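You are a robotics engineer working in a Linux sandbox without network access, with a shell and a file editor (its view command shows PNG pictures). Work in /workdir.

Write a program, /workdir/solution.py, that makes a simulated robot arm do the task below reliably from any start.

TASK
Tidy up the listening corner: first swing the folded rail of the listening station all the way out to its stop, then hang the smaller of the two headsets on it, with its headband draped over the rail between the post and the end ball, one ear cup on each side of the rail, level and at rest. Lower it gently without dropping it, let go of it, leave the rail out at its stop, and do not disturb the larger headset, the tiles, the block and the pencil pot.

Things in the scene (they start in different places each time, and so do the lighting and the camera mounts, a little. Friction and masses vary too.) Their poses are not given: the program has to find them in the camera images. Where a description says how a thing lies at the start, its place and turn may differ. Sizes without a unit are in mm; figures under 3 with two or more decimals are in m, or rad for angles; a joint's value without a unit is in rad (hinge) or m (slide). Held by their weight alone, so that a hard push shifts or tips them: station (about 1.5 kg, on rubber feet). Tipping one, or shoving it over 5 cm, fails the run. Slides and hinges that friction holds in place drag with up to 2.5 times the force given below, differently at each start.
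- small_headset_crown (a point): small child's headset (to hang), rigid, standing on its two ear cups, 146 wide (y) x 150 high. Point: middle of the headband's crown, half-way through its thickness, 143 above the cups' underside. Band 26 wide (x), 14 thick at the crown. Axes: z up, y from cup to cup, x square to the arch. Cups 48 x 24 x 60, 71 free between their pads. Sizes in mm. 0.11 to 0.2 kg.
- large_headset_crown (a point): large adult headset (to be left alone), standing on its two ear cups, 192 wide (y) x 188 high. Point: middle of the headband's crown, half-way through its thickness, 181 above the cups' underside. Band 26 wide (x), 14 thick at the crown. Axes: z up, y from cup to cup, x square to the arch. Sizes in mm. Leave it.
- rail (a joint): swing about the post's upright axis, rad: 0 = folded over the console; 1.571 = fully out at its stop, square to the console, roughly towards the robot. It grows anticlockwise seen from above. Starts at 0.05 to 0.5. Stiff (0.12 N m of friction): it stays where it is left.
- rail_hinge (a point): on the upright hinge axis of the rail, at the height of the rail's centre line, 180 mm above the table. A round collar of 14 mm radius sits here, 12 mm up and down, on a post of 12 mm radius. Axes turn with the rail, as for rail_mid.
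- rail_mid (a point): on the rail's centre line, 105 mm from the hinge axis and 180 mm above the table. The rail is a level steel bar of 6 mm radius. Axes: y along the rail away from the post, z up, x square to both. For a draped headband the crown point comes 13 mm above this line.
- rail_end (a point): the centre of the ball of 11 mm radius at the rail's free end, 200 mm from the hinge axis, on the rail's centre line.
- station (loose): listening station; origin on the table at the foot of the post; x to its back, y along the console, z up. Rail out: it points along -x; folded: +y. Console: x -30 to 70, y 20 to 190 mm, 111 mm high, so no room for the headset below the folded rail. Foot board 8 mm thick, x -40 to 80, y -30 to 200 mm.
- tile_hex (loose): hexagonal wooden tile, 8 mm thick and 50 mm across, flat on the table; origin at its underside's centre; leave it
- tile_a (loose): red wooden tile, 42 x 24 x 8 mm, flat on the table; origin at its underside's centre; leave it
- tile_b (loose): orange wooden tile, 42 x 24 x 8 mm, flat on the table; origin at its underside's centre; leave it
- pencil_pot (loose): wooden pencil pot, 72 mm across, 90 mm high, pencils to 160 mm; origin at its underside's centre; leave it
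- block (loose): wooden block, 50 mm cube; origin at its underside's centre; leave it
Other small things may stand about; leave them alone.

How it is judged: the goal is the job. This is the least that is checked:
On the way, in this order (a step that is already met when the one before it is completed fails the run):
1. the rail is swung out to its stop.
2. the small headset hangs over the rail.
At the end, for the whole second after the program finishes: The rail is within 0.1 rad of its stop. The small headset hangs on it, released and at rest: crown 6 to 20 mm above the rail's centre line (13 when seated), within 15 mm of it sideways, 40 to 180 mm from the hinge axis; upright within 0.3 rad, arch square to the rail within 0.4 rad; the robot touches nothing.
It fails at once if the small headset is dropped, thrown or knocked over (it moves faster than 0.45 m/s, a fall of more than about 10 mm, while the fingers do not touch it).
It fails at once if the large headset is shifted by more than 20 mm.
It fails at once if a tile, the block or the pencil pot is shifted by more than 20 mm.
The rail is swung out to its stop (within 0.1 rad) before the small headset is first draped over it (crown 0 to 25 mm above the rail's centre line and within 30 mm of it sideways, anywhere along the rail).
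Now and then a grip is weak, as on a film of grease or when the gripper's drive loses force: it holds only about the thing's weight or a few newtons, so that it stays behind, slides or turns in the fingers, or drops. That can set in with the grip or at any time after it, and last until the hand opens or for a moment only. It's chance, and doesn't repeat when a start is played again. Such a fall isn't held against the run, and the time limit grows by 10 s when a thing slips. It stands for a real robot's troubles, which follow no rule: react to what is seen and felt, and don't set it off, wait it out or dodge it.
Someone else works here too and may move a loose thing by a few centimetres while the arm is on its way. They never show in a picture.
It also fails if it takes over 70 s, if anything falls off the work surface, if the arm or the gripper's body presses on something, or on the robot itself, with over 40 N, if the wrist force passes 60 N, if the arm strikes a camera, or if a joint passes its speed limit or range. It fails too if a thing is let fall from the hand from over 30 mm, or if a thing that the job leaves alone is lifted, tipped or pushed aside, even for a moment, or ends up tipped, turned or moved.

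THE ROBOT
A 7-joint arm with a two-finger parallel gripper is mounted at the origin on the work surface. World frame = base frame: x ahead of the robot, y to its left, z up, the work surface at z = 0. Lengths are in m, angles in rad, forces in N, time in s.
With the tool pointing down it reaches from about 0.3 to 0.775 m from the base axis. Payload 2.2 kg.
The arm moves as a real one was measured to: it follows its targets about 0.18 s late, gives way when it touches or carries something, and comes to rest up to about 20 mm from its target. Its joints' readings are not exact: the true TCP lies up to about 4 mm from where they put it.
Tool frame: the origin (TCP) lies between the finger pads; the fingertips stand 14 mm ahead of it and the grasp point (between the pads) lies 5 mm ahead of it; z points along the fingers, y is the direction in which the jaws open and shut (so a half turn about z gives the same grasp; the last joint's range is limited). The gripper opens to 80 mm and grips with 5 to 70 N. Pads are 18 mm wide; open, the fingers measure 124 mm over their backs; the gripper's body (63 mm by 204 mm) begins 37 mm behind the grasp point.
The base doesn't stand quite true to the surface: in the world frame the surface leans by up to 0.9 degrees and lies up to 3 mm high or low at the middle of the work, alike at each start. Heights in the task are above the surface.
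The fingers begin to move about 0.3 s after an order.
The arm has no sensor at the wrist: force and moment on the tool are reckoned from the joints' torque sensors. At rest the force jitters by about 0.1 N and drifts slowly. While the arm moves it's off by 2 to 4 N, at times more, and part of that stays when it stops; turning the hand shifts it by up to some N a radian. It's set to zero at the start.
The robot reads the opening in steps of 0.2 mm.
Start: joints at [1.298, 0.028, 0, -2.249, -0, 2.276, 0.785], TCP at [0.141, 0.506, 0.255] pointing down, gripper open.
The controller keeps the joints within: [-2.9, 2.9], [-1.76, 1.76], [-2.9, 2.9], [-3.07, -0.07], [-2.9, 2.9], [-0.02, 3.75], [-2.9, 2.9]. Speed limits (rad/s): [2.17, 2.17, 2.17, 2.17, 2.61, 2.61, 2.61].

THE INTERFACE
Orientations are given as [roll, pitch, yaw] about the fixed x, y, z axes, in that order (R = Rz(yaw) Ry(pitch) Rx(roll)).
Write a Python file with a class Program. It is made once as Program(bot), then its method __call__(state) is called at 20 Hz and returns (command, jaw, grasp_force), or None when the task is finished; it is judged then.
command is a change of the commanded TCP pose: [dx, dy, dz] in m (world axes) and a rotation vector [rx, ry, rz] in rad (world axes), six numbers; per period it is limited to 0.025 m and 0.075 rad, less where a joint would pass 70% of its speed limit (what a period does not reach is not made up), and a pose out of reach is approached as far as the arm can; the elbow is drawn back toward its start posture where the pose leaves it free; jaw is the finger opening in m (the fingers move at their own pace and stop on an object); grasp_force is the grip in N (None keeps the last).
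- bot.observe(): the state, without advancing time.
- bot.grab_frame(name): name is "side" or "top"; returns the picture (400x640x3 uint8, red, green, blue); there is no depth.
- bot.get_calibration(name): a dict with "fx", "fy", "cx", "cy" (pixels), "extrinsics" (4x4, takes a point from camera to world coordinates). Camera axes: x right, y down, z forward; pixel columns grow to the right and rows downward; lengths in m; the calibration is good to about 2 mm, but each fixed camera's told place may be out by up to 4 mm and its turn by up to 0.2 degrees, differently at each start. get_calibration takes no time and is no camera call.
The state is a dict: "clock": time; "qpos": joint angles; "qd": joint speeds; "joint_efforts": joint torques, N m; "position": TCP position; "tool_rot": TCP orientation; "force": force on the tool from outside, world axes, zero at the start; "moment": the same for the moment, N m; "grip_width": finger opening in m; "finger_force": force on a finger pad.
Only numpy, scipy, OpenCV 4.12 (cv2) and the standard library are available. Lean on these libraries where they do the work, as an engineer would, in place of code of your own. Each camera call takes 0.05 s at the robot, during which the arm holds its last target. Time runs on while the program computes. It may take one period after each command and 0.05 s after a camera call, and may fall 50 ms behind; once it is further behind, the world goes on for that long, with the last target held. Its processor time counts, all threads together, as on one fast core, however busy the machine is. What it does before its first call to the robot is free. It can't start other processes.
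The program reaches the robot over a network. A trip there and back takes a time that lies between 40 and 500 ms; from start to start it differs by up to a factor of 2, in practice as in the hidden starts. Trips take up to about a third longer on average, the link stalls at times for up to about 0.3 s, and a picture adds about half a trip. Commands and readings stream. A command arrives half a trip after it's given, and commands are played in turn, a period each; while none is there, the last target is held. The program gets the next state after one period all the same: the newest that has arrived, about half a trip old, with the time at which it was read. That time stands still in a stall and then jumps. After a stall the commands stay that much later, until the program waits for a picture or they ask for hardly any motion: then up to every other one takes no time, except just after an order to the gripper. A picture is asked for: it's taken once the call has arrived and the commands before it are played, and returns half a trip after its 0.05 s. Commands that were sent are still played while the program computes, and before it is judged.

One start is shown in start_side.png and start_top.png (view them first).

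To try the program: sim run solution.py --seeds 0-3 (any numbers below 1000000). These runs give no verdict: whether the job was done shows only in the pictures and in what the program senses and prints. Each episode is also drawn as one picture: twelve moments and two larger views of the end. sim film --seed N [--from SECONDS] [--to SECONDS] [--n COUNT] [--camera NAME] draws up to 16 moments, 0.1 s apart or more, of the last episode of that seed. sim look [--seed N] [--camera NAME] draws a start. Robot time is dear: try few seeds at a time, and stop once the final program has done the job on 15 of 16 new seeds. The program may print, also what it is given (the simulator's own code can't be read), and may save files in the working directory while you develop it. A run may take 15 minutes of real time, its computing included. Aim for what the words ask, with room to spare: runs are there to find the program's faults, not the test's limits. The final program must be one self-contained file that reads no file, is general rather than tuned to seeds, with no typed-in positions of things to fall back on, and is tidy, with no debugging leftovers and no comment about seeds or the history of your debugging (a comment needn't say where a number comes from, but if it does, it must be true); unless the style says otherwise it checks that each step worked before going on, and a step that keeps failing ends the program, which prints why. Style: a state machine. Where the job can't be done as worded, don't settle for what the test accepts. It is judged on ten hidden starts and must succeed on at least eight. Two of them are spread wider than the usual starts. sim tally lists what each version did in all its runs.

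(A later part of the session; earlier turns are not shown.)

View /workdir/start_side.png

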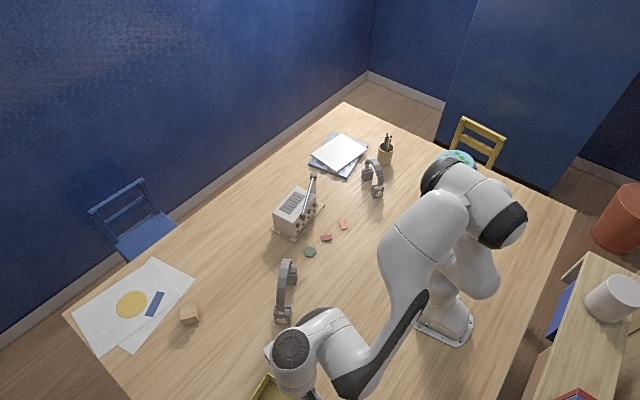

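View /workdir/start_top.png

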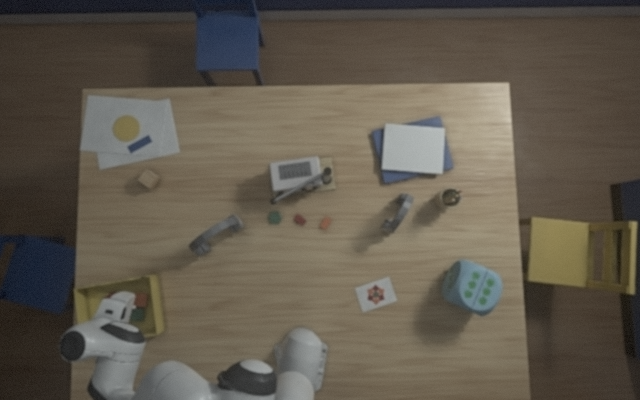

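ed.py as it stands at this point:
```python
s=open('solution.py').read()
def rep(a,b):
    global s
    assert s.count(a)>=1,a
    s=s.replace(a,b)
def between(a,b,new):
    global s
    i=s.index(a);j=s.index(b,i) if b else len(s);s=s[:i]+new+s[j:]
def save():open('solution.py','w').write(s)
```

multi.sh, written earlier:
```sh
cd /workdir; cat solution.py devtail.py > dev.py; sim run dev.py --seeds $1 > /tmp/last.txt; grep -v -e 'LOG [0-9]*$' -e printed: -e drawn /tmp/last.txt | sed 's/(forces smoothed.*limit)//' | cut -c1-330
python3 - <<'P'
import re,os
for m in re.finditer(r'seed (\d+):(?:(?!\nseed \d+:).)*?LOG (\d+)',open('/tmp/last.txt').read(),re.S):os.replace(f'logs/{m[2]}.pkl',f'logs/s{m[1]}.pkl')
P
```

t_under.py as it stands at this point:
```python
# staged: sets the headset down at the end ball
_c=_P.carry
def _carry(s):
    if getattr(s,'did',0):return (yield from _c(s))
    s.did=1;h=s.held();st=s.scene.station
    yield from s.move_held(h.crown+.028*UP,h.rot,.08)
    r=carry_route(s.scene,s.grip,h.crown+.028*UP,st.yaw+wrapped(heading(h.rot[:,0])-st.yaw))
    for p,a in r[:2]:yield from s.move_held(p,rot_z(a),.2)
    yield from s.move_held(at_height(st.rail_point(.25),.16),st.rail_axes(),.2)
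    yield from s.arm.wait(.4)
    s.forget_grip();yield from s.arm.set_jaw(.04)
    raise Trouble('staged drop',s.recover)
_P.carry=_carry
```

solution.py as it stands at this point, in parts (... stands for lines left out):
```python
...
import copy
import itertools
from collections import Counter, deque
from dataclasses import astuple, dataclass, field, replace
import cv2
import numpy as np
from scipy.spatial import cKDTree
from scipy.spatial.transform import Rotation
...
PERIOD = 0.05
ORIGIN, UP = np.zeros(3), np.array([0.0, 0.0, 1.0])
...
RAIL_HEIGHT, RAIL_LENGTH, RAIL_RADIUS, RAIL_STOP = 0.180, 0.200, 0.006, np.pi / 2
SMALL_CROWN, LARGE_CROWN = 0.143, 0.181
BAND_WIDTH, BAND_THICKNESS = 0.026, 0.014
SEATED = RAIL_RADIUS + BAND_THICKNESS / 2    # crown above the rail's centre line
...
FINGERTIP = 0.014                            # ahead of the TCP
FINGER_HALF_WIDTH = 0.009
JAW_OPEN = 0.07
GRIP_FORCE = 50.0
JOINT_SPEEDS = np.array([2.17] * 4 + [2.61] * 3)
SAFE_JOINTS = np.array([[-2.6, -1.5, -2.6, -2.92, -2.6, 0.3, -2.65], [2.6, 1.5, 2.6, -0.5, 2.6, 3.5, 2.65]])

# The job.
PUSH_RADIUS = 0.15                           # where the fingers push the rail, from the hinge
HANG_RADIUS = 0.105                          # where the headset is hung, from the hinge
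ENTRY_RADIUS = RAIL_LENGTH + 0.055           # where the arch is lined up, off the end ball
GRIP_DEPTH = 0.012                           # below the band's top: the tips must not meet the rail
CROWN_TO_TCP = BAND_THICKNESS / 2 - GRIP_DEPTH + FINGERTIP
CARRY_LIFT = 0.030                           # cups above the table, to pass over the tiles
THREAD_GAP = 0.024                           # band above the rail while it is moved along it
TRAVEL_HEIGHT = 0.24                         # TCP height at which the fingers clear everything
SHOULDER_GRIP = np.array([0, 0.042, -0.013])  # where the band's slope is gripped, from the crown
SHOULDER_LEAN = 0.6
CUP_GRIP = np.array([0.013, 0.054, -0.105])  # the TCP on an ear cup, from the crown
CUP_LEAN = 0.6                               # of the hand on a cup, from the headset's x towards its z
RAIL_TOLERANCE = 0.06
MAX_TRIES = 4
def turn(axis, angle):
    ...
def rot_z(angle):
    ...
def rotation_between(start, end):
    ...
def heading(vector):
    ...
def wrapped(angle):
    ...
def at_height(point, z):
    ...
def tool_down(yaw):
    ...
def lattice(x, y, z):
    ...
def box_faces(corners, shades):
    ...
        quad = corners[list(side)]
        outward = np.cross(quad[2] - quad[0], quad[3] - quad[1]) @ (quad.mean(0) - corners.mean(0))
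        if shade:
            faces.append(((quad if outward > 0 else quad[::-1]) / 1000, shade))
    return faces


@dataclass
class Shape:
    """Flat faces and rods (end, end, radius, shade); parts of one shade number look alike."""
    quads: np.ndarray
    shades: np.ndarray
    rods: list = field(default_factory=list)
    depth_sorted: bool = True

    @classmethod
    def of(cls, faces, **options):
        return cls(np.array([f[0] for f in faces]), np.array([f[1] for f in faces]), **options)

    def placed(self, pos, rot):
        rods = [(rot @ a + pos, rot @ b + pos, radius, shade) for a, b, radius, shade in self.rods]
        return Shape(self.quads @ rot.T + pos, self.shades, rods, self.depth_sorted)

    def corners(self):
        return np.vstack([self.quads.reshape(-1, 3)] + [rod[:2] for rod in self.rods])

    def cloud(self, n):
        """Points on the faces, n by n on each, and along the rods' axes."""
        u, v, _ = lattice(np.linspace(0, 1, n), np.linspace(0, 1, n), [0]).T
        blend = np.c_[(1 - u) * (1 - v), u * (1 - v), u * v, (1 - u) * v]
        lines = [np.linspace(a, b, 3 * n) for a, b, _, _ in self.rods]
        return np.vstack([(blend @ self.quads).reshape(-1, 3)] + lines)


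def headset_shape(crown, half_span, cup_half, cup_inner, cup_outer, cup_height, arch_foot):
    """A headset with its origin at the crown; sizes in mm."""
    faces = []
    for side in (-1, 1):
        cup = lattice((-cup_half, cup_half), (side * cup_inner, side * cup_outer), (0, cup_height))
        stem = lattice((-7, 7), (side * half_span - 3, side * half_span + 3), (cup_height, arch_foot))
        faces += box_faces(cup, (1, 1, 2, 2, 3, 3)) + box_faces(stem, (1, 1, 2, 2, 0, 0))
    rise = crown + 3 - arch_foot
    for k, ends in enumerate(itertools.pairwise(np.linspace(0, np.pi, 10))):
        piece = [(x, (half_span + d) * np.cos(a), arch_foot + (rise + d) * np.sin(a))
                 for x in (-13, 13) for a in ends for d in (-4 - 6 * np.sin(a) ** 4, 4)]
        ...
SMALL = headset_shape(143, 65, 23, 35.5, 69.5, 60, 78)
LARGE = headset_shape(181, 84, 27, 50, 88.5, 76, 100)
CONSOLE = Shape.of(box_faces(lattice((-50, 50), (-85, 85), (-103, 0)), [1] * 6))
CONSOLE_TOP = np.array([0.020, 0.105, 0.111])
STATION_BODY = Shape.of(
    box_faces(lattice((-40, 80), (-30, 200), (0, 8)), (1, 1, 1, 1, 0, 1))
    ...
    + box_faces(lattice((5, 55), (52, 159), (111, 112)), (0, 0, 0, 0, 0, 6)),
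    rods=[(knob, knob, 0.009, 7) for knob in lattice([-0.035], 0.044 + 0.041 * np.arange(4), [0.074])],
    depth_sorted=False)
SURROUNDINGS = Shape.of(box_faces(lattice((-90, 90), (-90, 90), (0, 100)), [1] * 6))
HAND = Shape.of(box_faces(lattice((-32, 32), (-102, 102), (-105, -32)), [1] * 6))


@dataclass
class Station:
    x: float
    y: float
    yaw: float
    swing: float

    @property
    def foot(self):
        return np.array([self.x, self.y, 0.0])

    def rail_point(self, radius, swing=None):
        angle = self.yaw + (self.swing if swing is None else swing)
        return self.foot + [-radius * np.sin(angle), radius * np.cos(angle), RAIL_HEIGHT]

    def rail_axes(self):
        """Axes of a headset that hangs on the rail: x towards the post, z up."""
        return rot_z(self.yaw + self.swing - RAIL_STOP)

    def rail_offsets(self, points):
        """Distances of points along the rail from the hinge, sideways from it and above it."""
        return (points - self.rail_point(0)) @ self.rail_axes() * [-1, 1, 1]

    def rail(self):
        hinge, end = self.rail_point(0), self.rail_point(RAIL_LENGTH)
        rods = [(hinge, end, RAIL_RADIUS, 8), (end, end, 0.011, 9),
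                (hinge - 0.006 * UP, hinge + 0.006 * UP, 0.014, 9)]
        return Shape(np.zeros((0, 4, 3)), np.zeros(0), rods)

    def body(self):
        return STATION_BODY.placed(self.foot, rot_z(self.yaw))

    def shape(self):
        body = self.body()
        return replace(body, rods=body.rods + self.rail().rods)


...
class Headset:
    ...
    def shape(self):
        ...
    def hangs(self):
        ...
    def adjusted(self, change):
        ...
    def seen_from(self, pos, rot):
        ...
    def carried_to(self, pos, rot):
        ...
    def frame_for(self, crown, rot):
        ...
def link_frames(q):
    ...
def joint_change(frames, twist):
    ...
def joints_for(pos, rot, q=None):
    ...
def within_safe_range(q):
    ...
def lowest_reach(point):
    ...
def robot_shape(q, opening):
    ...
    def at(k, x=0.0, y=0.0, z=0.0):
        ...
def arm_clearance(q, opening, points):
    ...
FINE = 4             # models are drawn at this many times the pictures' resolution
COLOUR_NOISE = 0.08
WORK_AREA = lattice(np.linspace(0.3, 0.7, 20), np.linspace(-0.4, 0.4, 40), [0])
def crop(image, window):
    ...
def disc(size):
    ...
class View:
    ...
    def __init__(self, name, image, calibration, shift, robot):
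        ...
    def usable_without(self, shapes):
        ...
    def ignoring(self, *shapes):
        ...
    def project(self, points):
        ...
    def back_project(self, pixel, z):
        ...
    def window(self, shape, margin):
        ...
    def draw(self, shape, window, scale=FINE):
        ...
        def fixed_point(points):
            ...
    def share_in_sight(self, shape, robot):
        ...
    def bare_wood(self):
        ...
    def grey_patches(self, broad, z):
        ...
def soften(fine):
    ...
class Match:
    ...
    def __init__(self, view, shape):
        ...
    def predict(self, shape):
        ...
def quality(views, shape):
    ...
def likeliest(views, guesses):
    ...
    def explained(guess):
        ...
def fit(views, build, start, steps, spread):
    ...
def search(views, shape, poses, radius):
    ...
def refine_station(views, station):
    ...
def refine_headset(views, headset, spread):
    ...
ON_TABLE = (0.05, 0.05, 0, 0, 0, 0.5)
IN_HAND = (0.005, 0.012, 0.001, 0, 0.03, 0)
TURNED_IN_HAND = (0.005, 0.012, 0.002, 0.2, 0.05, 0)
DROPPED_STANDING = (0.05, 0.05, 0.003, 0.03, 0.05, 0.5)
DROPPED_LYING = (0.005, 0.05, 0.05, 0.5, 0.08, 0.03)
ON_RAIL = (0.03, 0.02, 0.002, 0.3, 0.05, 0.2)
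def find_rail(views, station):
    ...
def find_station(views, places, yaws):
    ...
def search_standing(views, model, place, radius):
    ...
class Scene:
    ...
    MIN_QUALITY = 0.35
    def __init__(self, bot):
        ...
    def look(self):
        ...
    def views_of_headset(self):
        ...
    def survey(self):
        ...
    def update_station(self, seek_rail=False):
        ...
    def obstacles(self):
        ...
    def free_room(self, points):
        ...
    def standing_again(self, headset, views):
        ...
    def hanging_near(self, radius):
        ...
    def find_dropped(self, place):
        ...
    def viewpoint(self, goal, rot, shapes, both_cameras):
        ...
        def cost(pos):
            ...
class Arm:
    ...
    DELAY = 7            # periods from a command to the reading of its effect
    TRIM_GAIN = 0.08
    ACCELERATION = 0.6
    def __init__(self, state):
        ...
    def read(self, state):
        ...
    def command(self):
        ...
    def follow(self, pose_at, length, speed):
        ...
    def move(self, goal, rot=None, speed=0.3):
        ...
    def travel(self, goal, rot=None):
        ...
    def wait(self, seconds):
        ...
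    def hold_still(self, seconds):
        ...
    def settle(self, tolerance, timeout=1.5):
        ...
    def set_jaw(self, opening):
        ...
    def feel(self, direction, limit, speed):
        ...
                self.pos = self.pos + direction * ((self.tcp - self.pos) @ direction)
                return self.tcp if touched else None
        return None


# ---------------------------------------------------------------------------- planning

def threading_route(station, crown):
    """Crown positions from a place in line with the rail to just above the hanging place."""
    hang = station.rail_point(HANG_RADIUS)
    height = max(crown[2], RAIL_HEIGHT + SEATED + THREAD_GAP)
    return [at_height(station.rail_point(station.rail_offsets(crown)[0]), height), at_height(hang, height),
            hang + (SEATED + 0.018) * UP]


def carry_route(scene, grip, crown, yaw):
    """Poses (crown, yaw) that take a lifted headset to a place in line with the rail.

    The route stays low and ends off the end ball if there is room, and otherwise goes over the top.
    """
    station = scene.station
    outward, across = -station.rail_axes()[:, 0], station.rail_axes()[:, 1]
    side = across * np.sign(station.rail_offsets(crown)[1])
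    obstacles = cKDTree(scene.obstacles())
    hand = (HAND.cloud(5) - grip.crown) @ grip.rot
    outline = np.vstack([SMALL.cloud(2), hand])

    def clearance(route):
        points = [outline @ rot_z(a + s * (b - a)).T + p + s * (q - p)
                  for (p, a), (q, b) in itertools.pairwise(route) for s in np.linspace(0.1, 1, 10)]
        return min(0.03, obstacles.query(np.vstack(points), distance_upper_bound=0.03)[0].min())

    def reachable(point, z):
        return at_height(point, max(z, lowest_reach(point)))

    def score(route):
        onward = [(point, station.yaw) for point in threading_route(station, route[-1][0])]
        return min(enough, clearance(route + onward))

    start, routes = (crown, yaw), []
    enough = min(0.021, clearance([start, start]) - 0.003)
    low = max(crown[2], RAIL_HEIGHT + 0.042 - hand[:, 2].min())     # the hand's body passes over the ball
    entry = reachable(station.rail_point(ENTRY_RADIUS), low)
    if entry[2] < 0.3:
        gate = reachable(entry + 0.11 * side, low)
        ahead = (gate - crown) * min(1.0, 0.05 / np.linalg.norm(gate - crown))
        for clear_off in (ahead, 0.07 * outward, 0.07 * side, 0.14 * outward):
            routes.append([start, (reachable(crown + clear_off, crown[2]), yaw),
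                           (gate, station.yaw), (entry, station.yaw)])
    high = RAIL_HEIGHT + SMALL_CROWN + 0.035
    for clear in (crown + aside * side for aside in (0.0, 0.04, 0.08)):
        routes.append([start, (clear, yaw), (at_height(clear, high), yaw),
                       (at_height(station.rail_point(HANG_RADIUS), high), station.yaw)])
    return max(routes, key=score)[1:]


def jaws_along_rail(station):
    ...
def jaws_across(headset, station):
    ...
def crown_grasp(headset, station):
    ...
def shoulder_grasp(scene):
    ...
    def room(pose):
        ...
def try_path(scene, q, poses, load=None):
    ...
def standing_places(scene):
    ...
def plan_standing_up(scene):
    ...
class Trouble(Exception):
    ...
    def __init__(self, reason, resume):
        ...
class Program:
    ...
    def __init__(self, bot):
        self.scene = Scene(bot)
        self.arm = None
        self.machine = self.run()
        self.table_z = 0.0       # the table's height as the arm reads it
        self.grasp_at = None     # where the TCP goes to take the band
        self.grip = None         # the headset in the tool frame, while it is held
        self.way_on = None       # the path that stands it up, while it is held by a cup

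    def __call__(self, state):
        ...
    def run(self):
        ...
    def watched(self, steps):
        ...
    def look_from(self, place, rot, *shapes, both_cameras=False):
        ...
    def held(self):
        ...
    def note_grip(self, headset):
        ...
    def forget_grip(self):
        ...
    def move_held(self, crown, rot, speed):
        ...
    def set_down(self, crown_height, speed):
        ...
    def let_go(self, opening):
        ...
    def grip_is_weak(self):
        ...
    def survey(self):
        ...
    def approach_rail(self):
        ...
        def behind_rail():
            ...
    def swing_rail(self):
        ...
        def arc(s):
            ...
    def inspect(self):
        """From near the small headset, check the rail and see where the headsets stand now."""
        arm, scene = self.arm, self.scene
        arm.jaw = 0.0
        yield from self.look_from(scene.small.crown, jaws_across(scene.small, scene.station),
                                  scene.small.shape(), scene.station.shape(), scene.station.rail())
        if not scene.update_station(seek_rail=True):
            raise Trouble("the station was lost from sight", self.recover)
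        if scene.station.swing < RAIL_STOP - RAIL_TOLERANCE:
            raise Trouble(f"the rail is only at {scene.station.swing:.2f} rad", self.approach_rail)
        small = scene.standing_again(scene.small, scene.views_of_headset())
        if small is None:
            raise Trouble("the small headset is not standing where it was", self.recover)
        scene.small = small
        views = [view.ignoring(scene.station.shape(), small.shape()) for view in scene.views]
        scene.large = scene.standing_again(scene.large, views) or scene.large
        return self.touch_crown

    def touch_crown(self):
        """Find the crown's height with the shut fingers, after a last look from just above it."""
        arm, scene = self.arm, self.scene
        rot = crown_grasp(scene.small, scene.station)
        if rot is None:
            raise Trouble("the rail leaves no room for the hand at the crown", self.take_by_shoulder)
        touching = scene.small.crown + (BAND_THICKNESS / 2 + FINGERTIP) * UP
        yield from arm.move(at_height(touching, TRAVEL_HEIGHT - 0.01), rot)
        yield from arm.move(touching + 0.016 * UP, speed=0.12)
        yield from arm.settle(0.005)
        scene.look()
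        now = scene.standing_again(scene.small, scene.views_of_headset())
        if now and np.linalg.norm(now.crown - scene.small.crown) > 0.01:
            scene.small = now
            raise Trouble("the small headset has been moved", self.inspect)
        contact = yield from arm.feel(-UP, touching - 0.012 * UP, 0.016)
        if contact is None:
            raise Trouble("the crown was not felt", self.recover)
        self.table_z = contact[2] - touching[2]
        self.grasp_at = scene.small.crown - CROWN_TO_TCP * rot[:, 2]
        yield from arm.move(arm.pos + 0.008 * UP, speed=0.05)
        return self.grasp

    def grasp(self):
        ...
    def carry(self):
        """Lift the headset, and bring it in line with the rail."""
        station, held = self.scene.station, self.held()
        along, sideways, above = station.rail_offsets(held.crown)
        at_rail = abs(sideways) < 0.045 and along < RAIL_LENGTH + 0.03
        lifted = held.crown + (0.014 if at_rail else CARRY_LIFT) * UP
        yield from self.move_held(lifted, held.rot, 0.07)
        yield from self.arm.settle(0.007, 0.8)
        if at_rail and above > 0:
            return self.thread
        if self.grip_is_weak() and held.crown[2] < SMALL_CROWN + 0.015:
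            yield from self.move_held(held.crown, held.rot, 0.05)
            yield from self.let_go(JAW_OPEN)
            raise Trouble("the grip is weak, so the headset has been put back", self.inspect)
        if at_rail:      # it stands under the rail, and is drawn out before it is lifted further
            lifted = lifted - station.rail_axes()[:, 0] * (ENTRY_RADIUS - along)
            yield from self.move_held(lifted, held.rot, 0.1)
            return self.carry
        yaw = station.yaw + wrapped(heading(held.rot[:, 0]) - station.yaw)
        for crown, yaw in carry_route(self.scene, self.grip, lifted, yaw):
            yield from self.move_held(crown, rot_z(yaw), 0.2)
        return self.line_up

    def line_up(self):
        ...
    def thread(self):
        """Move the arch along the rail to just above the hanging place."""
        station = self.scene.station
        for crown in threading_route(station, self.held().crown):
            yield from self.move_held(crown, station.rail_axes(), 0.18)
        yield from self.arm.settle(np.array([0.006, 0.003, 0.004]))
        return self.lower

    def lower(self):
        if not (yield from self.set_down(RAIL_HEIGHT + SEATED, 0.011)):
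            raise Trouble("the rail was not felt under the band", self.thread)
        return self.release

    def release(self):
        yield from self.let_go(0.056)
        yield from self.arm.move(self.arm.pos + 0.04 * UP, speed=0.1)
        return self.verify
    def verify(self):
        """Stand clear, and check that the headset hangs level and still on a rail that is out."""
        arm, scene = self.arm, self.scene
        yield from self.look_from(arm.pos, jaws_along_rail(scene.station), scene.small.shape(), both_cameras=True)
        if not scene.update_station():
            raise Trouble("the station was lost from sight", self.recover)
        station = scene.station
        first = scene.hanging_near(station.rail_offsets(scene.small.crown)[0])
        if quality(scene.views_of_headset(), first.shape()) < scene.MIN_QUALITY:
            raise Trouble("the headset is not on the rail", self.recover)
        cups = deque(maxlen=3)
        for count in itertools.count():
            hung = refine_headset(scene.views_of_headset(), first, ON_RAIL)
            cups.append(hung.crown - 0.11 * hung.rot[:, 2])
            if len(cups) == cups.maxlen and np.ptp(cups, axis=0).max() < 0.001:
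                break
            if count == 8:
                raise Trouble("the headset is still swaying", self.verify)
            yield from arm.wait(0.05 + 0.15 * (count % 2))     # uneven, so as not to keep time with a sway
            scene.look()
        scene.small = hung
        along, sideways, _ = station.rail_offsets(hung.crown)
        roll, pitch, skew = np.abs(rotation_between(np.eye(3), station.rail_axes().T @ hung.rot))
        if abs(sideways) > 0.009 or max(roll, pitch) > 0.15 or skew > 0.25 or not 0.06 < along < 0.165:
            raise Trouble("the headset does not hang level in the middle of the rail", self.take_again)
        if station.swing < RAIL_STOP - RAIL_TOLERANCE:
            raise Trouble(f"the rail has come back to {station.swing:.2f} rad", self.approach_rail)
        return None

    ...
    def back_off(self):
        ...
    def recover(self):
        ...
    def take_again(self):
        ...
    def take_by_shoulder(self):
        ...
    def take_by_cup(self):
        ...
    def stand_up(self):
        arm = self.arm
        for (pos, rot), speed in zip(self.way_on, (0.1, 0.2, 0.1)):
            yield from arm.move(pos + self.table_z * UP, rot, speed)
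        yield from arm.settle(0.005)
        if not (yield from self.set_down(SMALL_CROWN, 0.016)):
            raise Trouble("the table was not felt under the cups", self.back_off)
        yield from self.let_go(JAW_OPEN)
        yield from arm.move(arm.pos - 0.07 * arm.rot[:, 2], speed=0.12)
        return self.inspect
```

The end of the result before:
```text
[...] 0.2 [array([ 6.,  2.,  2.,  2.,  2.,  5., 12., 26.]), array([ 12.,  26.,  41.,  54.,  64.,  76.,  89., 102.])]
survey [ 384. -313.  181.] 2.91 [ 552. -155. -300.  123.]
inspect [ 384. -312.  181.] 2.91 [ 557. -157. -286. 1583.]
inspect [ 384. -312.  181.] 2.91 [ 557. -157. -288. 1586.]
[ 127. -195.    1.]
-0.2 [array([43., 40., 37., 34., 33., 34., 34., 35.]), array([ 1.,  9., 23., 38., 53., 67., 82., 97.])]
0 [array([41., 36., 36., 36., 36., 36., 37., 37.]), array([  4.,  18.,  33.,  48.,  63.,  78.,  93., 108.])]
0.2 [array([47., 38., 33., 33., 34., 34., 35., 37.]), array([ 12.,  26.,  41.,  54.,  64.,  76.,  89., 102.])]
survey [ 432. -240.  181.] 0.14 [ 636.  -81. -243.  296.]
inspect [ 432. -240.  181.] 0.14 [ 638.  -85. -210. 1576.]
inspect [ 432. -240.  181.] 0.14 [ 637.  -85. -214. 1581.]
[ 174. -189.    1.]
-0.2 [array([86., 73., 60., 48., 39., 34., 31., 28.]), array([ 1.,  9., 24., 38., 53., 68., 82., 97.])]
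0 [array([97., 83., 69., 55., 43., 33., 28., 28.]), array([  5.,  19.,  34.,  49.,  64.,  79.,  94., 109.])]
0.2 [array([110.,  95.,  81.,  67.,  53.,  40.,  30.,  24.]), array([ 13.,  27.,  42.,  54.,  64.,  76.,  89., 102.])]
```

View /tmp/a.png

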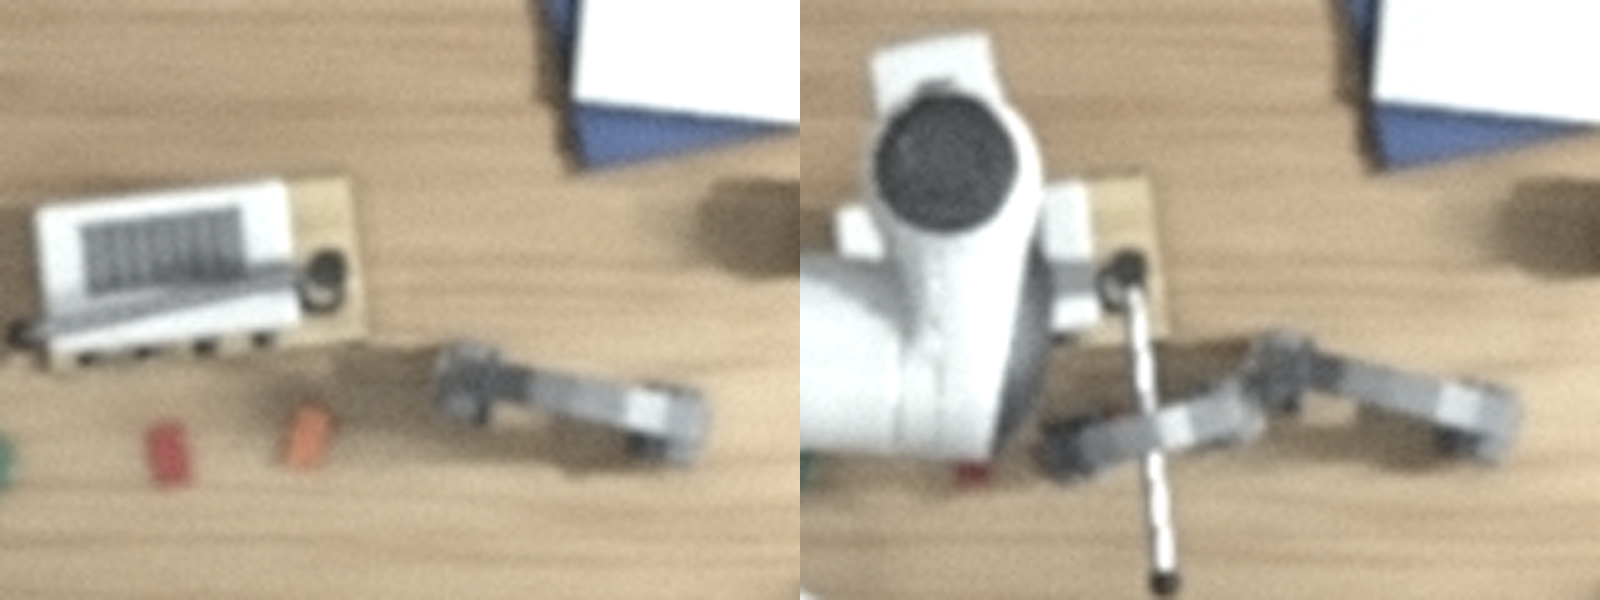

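```bash
cd /workdir; python3 - <<'E'
from ed import *
rep("HANG_RADIUS = 0.105                          # where the headset is hung, from the hinge","HANG_RADIUS = 0.105                          # where the headset is hung if there is room")
between("def threading_route(","def carry_route",'''@dataclass
class Spot:
    """A place for the headset on the rail: its distance from the hinge and its turn from square."""
    radius: float
    skew: float


def choose_spot(scene, blocked):
    """The spot nearest the rail's middle with room beside the console and the large headset, or None."""
    station = scene.station
    obstacles = cKDTree(np.vstack([station.body().cloud(16), scene.large.shape().cloud(6)]))
    outline = np.vstack([SMALL.cloud(4) + (SEATED + lift) * UP for lift in (0, 0.03)])

    def room(spot):
        points = outline @ (station.rail_axes() @ rot_z(spot.skew)).T + station.rail_point(spot.radius)
        return min(0.03, obstacles.query(points, distance_upper_bound=0.03)[0].min())

    spots = [Spot(radius, skew) for radius in np.arange(0.075, 0.161, 0.01) for skew in (0, 0.15, -0.15)
             if all(abs(radius - other.radius) > 0.015 for other in blocked)]
    best = max(spots, key=lambda s: room(s) - 0.1 * abs(s.radius - HANG_RADIUS) - 0.07 * abs(s.skew), default=None)
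    return best if best and room(best) > 0.004 else None


def threading_route(station, spot, crown):
    """Crown positions from a place in line with the rail to just above the spot."""
    hang = station.rail_point(spot.radius)
    height = max(crown[2], RAIL_HEIGHT + SEATED + THREAD_GAP)
    return [at_height(station.rail_point(station.rail_offsets(crown)[0]), height), at_height(hang, height),
            hang + (SEATED + 0.018) * UP]


''')
rep("def carry_route(scene, grip, crown, yaw):","def carry_route(scene, spot, grip, crown, yaw):")
rep("[(point, station.yaw) for point in threading_route(station, route[-1][0])]","[(point, station.yaw + spot.skew) for point in threading_route(station, spot, route[-1][0])]")
rep("(at_height(station.rail_point(HANG_RADIUS), high), station.yaw)","(at_height(station.rail_point(spot.radius), high), station.yaw)")
rep("carry_route(self.scene, self.grip,","carry_route(self.scene, self.spot, self.grip,")
rep("""threading_route(station, self.held().crown):
            yield from self.move_held(crown, station.rail_axes(), 0.18)""","""threading_route(station, self.spot, self.held().crown):
            yield from self.move_held(crown, station.rail_axes() @ rot_z(self.spot.skew), 0.18)""")
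rep('''band", self.thread)
        return self.release
''','''band", self.thread)
        if self.held().crown[2] > RAIL_HEIGHT + SEATED + GRIP_DEPTH:
            self.blocked.append(self.spot)
            self.spot = choose_spot(self.scene, self.blocked) or self.spot
            raise Trouble("the headset came to rest too high to be on the rail", self.carry)
        return self.release
''')
rep('''        scene.large = scene.standing_again(scene.large, views) or scene.large
''','''        scene.large = scene.standing_again(scene.large, views) or scene.large
        self.spot = choose_spot(scene, self.blocked)
        if self.spot is None:
            raise Trouble("the large headset leaves no room on the rail", self.inspect)
''')
rep("        self.grasp_at = None ","        self.table_felt = False\n        self.spot = None         # where on the rail the headset goes\n        self.blocked = []        # spots at which it has met something else\n        self.grasp_at = None ")
rep('''        self.table_z = contact[2] - touching[2]
''','''        if self.table_felt:      # the headset has been put down since, perhaps on something
            scene.small.crown[2] += contact[2] - touching[2] - self.table_z
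        else:
            self.table_z, self.table_felt = contact[2] - touching[2], True
''')
rep("touching + 0.016 * UP, speed=0.12","touching + (self.table_z + 0.016) * UP, speed=0.12")
rep("touching - 0.012 * UP, 0.016","touching + (self.table_z - 0.012) * UP, 0.016")
between("        if self.grip_is_weak() and held","        if at_rail:      #",'''        if self.grip_is_weak() and np.linalg.norm(held.crown - self.scene.small.crown) < 0.015:
            yield from self.arm.move(self.grasp_at + self.table_z * UP, speed=0.05)
            yield from self.arm.settle(0.003)
            self.grip = None
            raise Trouble("the grip is weak, so the headset has been put back", self.grasp)
''')
rep("skew > 0.25 or not 0.06 < along < 0.165","skew > 0.28 or not 0.055 < along < 0.172")
# a stood-up headset is flat on the table
rep('''        yield from self.let_go(JAW_OPEN)
        yield from arm.move(arm.pos - 0.07''','''        yield from self.let_go(JAW_OPEN)
        small = self.scene.small
        small.crown[2], small.rot = SMALL_CROWN, rot_z(heading(small.rot[:, 0]))
        yield from arm.move(arm.pos - 0.07''')
save()
E
sed -i 's/carry_route(s.scene,/carry_route(s.scene,s.spot,/' t_*.py
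sed -n '/^class Program/,$p' solution.py; bash multi.sh 45,53,22,37
```

```text
class Program:
    """Each state is a generator that yields once a period and returns the next state (None: job done).

    The job: survey > approach_rail > swing_rail > inspect > touch_crown > grasp > carry > line_up > thread
    > lower > release > verify.
    After trouble: back_off, recover, take_again, take_by_shoulder, take_by_cup > stand_up.
    """

    def __init__(self, bot):
        self.scene = Scene(bot)
        self.arm = None
        self.machine = self.run()
        self.table_z = 0.0       # the table's height as the arm reads it
        self.table_felt = False
        self.spot = None         # where on the rail the headset goes
        self.blocked = []        # spots at which it has met something else
        self.grasp_at = None     # where the TCP goes to take the band
        self.grip = None         # the headset in the tool frame, while it is held
        self.way_on = None       # the path that stands it up, while it is held by a cup

    def __call__(self, state):
        self.arm = self.arm or Arm(state)
        self.arm.read(state)
        return self.arm.command() if next(self.machine, "finished") is None else None

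    def run(self):
        state, failures = self.survey, Counter()
        while state:
            try:
                state = yield from self.watched(state())
            except Trouble as trouble:
                name = state.__name__
                failures[name] += 1
                print(f"{self.arm.clock:.1f} s, {name}: {trouble}.")
                if failures[name] >= MAX_TRIES:
                    print(f"Giving up: {name} has failed {MAX_TRIES} times.")
                    return
                state = trouble.resume
        print(f"{self.arm.clock:.1f} s: the rail is out and the small headset hangs on it.")

    def watched(self, steps):
        """Run a state, and break it off if the headset leaves the fingers or the hand runs into something."""
        forces = deque([self.arm.force], 20)
        while True:
            try:
                next(steps)
            except StopIteration as end:
                return end.value
            yield
            forces.append(self.arm.force)
            if self.grip and self.arm.width < BAND_WIDTH - 0.008:
                self.forget_grip()
                raise Trouble("the headset slipped out of the fingers", self.recover)
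            if np.linalg.norm(forces[-1] - forces[0]) > 20:
                raise Trouble("the hand ran into something", self.back_off)

    # Helpers of the states.

    def look_from(self, place, rot, *shapes, both_cameras=False):
        goal = self.scene.viewpoint(at_height(place, TRAVEL_HEIGHT), rot, shapes, both_cameras)
        yield from self.arm.travel(goal, rot)
        yield from self.arm.settle(0.02)
        self.scene.look()

    def held(self):
        return self.grip.carried_to(self.arm.tcp - self.table_z * UP, self.arm.tcp_rot)

    def note_grip(self, headset):
        self.grip = headset.seen_from(self.arm.tcp - self.table_z * UP, self.arm.tcp_rot)

    def forget_grip(self):
        self.scene.small, self.grip, self.way_on = self.held(), None, None

    def move_held(self, crown, rot, speed):
        yield from self.arm.move(*self.grip.frame_for(crown + self.table_z * UP, rot), speed)

    def set_down(self, crown_height, speed):
        """Lower the held headset until it is felt to rest on something; False if it does not."""
        below = self.arm.tcp + (crown_height - 0.01 - self.held().crown[2]) * UP
        return (yield from self.arm.feel(-UP, below, speed)) is not None

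    def let_go(self, opening):
        yield from self.arm.hold_still(0.2)
        self.forget_grip()
        yield from self.arm.set_jaw(opening)

    def grip_is_weak(self):
        return self.arm.state["finger_force"] < 0.5 * GRIP_FORCE

    # The job.

    def survey(self):
        yield
        if not self.scene.survey():
            raise Trouble("the station and the two headsets were not all found", self.survey)
        return self.approach_rail

    def approach_rail(self):
        """Put the shut fingers down just behind the rail."""
        arm, scene = self.arm, self.scene

        def behind_rail():
            return scene.station.rail_point(PUSH_RADIUS, scene.station.swing - 0.038 / PUSH_RADIUS)

        arm.jaw = 0.0
        yield from self.look_from(behind_rail(), jaws_along_rail(scene.station), scene.station.shape())
        if not scene.update_station():
            raise Trouble("the station was lost from sight", self.recover)
        yield from arm.move(at_height(behind_rail(), TRAVEL_HEIGHT - 0.01))
        yield from arm.move(behind_rail() + (FINGERTIP - 0.010) * UP, speed=0.09)
        yield from arm.settle(0.005)
        return self.swing_rail

    def swing_rail(self):
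        """Push the rail round, and feel for the stop."""
        arm, station = self.arm, self.scene.station
        start = wrapped(heading(arm.pos - station.foot) - station.yaw - np.pi / 2)
        near_stop = max(start, RAIL_STOP - (RAIL_RADIUS + FINGER_HALF_WIDTH + 0.015) / PUSH_RADIUS)
        height, rot = arm.pos[2], arm.rot

        def arc(s):
            return at_height(station.rail_point(PUSH_RADIUS, start + s * (near_stop - start)), height), rot

        yield from arm.follow(arc, PUSH_RADIUS * (near_stop - start), 0.085)
        onward = -rot_z(station.yaw)[:, 1]
        yield from arm.feel(onward, station.rail_point(PUSH_RADIUS, RAIL_STOP), 0.018)
        yield from arm.move(arm.pos - 0.015 * onward, speed=0.08)
        station.swing = RAIL_STOP
        return self.verify if self.scene.small.hangs() else self.inspect

    def inspect(self):
        """From near the small headset, check the rail and see where the headsets stand now."""
        arm, scene = self.arm, self.scene
        arm.jaw = 0.0
        yield from self.look_from(scene.small.crown, jaws_across(scene.small, scene.station),
                                  scene.small.shape(), scene.station.shape(), scene.station.rail())
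        if not scene.update_station(seek_rail=True):
            raise Trouble("the station was lost from sight", self.recover)
        if scene.station.swing < RAIL_STOP - RAIL_TOLERANCE:
            raise Trouble(f"the rail is only at {scene.station.swing:.2f} rad", self.approach_rail)
        small = scene.standing_again(scene.small, scene.views_of_headset())
        if small is None:
            raise Trouble("the small headset is not standing where it was", self.recover)
        scene.small = small
        views = [view.ignoring(scene.station.shape(), small.shape()) for view in scene.views]
        scene.large = scene.standing_again(scene.large, views) or scene.large
        self.spot = choose_spot(scene, self.blocked)
        if self.spot is None:
            raise Trouble("the large headset leaves no room on the rail", self.inspect)
        return self.touch_crown

    def touch_crown(self):
        """Find the crown's height with the shut fingers, after a last look from just above it."""
        arm, scene = self.arm, self.scene
        rot = crown_grasp(scene.small, scene.station)
        if rot is None:
            raise Trouble("the rail leaves no room for the hand at the crown", self.take_by_shoulder)
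        touching = scene.small.crown + (BAND_THICKNESS / 2 + FINGERTIP) * UP
        yield from arm.move(at_height(touching, TRAVEL_HEIGHT - 0.01), rot)
        yield from arm.move(touching + (self.table_z + 0.016) * UP, speed=0.12)
        yield from arm.settle(0.005)
        scene.look()
        now = scene.standing_again(scene.small, scene.views_of_headset())
        if now and np.linalg.norm(now.crown - scene.small.crown) > 0.01:
            scene.small = now
            raise Trouble("the small headset has been moved", self.inspect)
        contact = yield from arm.feel(-UP, touching + (self.table_z - 0.012) * UP, 0.016)
        if contact is None:
            raise Trouble("the crown was not felt", self.recover)
        if self.table_felt:      # the headset has been put down since, perhaps on something
            scene.small.crown[2] += contact[2] - touching[2] - self.table_z
        else:
            self.table_z, self.table_felt = contact[2] - touching[2], True
        self.grasp_at = scene.small.crown - CROWN_TO_TCP * rot[:, 2]
        yield from arm.move(arm.pos + 0.008 * UP, speed=0.05)
        return self.grasp

    def grasp(self):
        """Take the band across its width."""
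        arm, small = self.arm, self.scene.small
        yield from arm.wait(0.1)
        yield from arm.set_jaw(JAW_OPEN)
        yield from arm.move(self.grasp_at + self.table_z * UP, speed=0.05)
        yield from arm.settle(np.array([0.004, 0.004, 0.001]), 1.8)
        yield from arm.set_jaw(0.0)
        if abs(arm.width - BAND_WIDTH) > 0.005:
            yield from arm.set_jaw(JAW_OPEN)
            raise Trouble("the fingers did not close on the band", self.recover)
        if self.grip_is_weak():
            raise Trouble("the grip is weak", self.grasp)
        # The jaws have centred the band and turned it square to themselves.
        square = rot_z(heading(arm.tcp_rot[:, 0]) - heading(small.rot[:, 1]))
        self.note_grip(replace(small, rot=small.rot @ square))
        self.grip.crown[1] = 0.0
        return self.carry

    def carry(self):
        """Lift the headset, and bring it in line with the rail."""
        station, held = self.scene.station, self.held()
        along, sideways, above = station.rail_offsets(held.crown)
        at_rail = abs(sideways) < 0.045 and along < RAIL_LENGTH + 0.03
        lifted = held.crown + (0.014 if at_rail else CARRY_LIFT) * UP
        yield from self.move_held(lifted, held.rot, 0.07)
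        yield from self.arm.settle(0.007, 0.8)
        if at_rail and above > 0:
            return self.thread
        if self.grip_is_weak() and np.linalg.norm(held.crown - self.scene.small.crown) < 0.015:
            yield from self.arm.move(self.grasp_at + self.table_z * UP, speed=0.05)
            yield from self.arm.settle(0.003)
            self.grip = None
            raise Trouble("the grip is weak, so the headset has been put back", self.grasp)
        if at_rail:      # it stands under the rail, and is drawn out before it is lifted further
            lifted = lifted - station.rail_axes()[:, 0] * (ENTRY_RADIUS - along)
            yield from self.move_held(lifted, held.rot, 0.1)
            return self.carry
        yaw = station.yaw + wrapped(heading(held.rot[:, 0]) - station.yaw)
        for crown, yaw in carry_route(self.scene, self.spot, self.grip, lifted, yaw):
            yield from self.move_held(crown, rot_z(yaw), 0.2)
        return self.line_up

    def line_up(self):
        """See the held headset and the rail in the same pictures, so that the calibration errors cancel."""
        arm, scene = self.arm, self.scene
        yield from arm.settle(0.015)
        scene.look()
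        arm.read(scene.state)
        if not scene.update_station():
            raise Trouble("the station was lost from sight", self.line_up)
        views = scene.views_of_headset()
        square, turned = (refine_headset(views, self.held(), spread) for spread in (IN_HAND, TURNED_IN_HAND))
        seen = turned if quality(views, turned.shape()) > quality(views, square.shape()) + 0.08 else square
        if quality(views, seen.shape()) > scene.MIN_QUALITY:
            self.note_grip(seen)
        return self.thread

    def thread(self):
        """Move the arch along the rail to just above the hanging place."""
        station = self.scene.station
        for crown in threading_route(station, self.spot, self.held().crown):
            yield from self.move_held(crown, station.rail_axes() @ rot_z(self.spot.skew), 0.18)
        yield from self.arm.settle(np.array([0.006, 0.003, 0.004]))
        return self.lower

    def lower(self):
        if not (yield from self.set_down(RAIL_HEIGHT + SEATED, 0.011)):
            raise Trouble("the rail was not felt under the band", self.thread)
        if self.held().crown[2] > RAIL_HEIGHT + SEATED + GRIP_DEPTH:
            self.blocked.append(self.spot)
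            self.spot = choose_spot(self.scene, self.blocked) or self.spot
            raise Trouble("the headset came to rest too high to be on the rail", self.carry)
        return self.release

    def release(self):
        yield from self.let_go(0.056)
        yield from self.arm.move(self.arm.pos + 0.04 * UP, speed=0.1)
        return self.verify

    def verify(self):
        """Stand clear, and check that the headset hangs level and still on a rail that is out."""
        arm, scene = self.arm, self.scene
        yield from self.look_from(arm.pos, jaws_along_rail(scene.station), scene.small.shape(), both_cameras=True)
        if not scene.update_station():
            raise Trouble("the station was lost from sight", self.recover)
        station = scene.station
        first = scene.hanging_near(station.rail_offsets(scene.small.crown)[0])
        if quality(scene.views_of_headset(), first.shape()) < scene.MIN_QUALITY:
            raise Trouble("the headset is not on the rail", self.recover)
        cups = deque(maxlen=3)
        for count in itertools.count():
            hung = refine_headset(scene.views_of_headset(), first, ON_RAIL)
            cups.append(hung.crown - 0.11 * hung.rot[:, 2])
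            if len(cups) == cups.maxlen and np.ptp(cups, axis=0).max() < 0.001:
                break
            if count == 8:
                raise Trouble("the headset is still swaying", self.verify)
            yield from arm.wait(0.05 + 0.15 * (count % 2))     # uneven, so as not to keep time with a sway
            scene.look()
        scene.small = hung
        along, sideways, _ = station.rail_offsets(hung.crown)
        roll, pitch, skew = np.abs(rotation_between(np.eye(3), station.rail_axes().T @ hung.rot))
        if abs(sideways) > 0.009 or max(roll, pitch) > 0.15 or skew > 0.28 or not 0.055 < along < 0.172:
            raise Trouble("the headset does not hang level in the middle of the rail", self.take_again)
        if station.swing < RAIL_STOP - RAIL_TOLERANCE:
            raise Trouble(f"the rail has come back to {station.swing:.2f} rad", self.approach_rail)
        return None

    # After trouble.

    def back_off(self):
        """After a bump: rise a little, then go on with what is in the hand or look afresh."""
        arm = self.arm
        arm.pos = arm.tcp
        yield from arm.move(arm.pos + 0.02 * UP, speed=0.08)
        if self.grip:
            return self.stand_up if self.way_on else self.carry
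        return self.recover

    def recover(self):
        """Stand clear and find the small headset, wherever it has ended up."""
        arm, scene = self.arm, self.scene
        place = at_height(scene.small.crown, 0.0)
        yield from self.look_from(arm.pos, jaws_along_rail(scene.station), SURROUNDINGS.placed(place, np.eye(3)),
                                  both_cameras=True)
        if not scene.update_station():
            raise Trouble("the station was not found", self.recover)
        small = scene.find_dropped(place)
        if small is None:
            raise Trouble("the small headset was not found", self.recover)
        scene.small = small
        if small.hangs():
            return self.verify
        return self.inspect if small.rot[2, 2] > 0.7 else self.take_by_cup

    def take_again(self):
        """Put the open fingers over the hanging headset, to seat it afresh."""
        arm, scene = self.arm, self.scene
        arm.jaw = JAW_OPEN
        scene.small.crown[2] = RAIL_HEIGHT + SEATED
        self.grasp_at = scene.small.crown + CROWN_TO_TCP * UP
        yield from arm.travel(at_height(self.grasp_at, TRAVEL_HEIGHT), jaws_across(scene.small, scene.station))
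        yield from arm.settle(0.005)
        return self.grasp

    def take_by_shoulder(self):
        """Put the open fingers over the slope of the band, of a headset that stands at or under the rail."""
        arm = self.arm
        pose = shoulder_grasp(self.scene)
        if pose is None:
            raise Trouble("there is no safe way to take the headset where it stands", self.inspect)
        self.grasp_at, rot = pose
        before = self.grasp_at - 0.035 * rot[:, 2]
        arm.jaw = JAW_OPEN
        yield from arm.travel(at_height(before, TRAVEL_HEIGHT), rot)
        yield from arm.move(before, speed=0.12)
        yield from arm.settle(0.004)
        return self.grasp

    def take_by_cup(self):
        """Grip an ear cup of a headset that has fallen over."""
        arm, scene = self.arm, self.scene
        plan = plan_standing_up(scene)
        if plan is None:
            raise Trouble("there is no safe way to take the headset where it lies", self.recover)
        (above, before, (pos, rot)), way_on = plan
        arm.jaw = JAW_OPEN
        yield from arm.travel(*above)
        yield from arm.move(*before, speed=0.2)
        yield from arm.settle(0.006)
        yield from arm.move(pos + self.table_z * UP, rot, speed=0.08)
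        yield from arm.settle(0.003)
        yield from arm.set_jaw(0.0)
        if not 0.02 < arm.width < 0.044:
            yield from arm.set_jaw(JAW_OPEN)
            yield from arm.move(*before, speed=0.1)
            raise Trouble("the fingers did not close on the ear cup", self.recover)
        self.note_grip(scene.small)
        self.way_on = way_on
        return self.stand_up

    def stand_up(self):
        arm = self.arm
        for (pos, rot), speed in zip(self.way_on, (0.1, 0.2, 0.1)):
            yield from arm.move(pos + self.table_z * UP, rot, speed)
        yield from arm.settle(0.005)
        if not (yield from self.set_down(SMALL_CROWN, 0.016)):
            raise Trouble("the table was not felt under the cups", self.back_off)
        yield from self.let_go(JAW_OPEN)
        small = self.scene.small
        small.crown[2], small.rot = SMALL_CROWN, rot_z(heading(small.rot[:, 0]))
        yield from arm.move(arm.pos - 0.07 * arm.rot[:, 2], speed=0.12)
        return self.inspect
seed 45: ran (36.73 s, 1.12 s of it while the program computed)
  peaks : {'wrist_N': 4.62, 'joint_speed': 0.41}
    34.9 s: the rail is out and the small headset hangs on it.
    END [104.3  -0.7  15.7] [ 0.01 -0.01  0.  ] swing 1.587 minff 50
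    LOG 598751 survey@0.0 approac@0.0 swing_r@4.9 inspect@9.6 touch_c@12.4 grasp@16.2 carry@20.6 line_up@24.7 thread@25.5 lower@28.1 release@31.0 verify@32.5 tz 3.3
seed 53: ran (51.89 s, 1.18 s of it while the program computed)
  peaks : {'wrist_N': 3.29, 'joint_speed': 0.45}
    36.8 s, verify: the headset does not hang level in the middle of the rail.
    50.3 s: the rail is out and the small headset hangs on it.
    END [154.8   1.   13.6] [ 0.03 -0.01 -0.02] swing 1.611 minff 50
    LOG 036842 survey@0.0 approac@0.0 swing_r@5.5 inspect@10.2 touch_c@13.0 grasp@16.7 carry@20.9 line_up@25.8 thread@26.9 lower@30.1 release@32.7 verify@34.2 take_ag@36.8 grasp@38.5 carry@41.7 thread@42.8 lower@43.9 release@46.4 verify@47.8 tz 3.5
seed 22: ran (51.76 s, 1.69 s of it while the program computed)
  peaks : {'wrist_N': 3.78, 'joint_speed': 0.46}
    23.5 s, carry: the headset slipped out of the fingers.
    50.0 s: the rail is out and the small headset hangs on it.
    END [102.   -3.4  16.2] [0.03 0.01 0.02] swing 1.542 minff 0
    LOG 843170 survey@0.0 approac@0.0 swing_r@5.8 inspect@11.1 touch_c@14.0 grasp@18.3 carry@22.7 recover@23.5 inspect@25.7 touch_c@28.1 grasp@32.0 carry@35.4 line_up@39.3 thread@40.0 lower@43.3 release@45.3 verify@47.0 tz -1.0
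seed 37: ran (35.49 s, 1.05 s of it while the program computed)
  peaks : {'wrist_N': 3.34, 'joint_speed': 0.43}
    33.9 s: the rail is out and the small headset hangs on it.
    END [101.8   0.8  15.8] [-0.02 -0.   -0.01] swing 1.563 minff 50
    LOG 080200 survey@0.0 approac@0.0 swing_r@5.2 inspect@10.0 touch_c@11.9 grasp@15.7 carry@19.9 line_up@23.3 thread@24.0 lower@27.2 release@29.9 verify@31.4 tz 3.3
4 run
```

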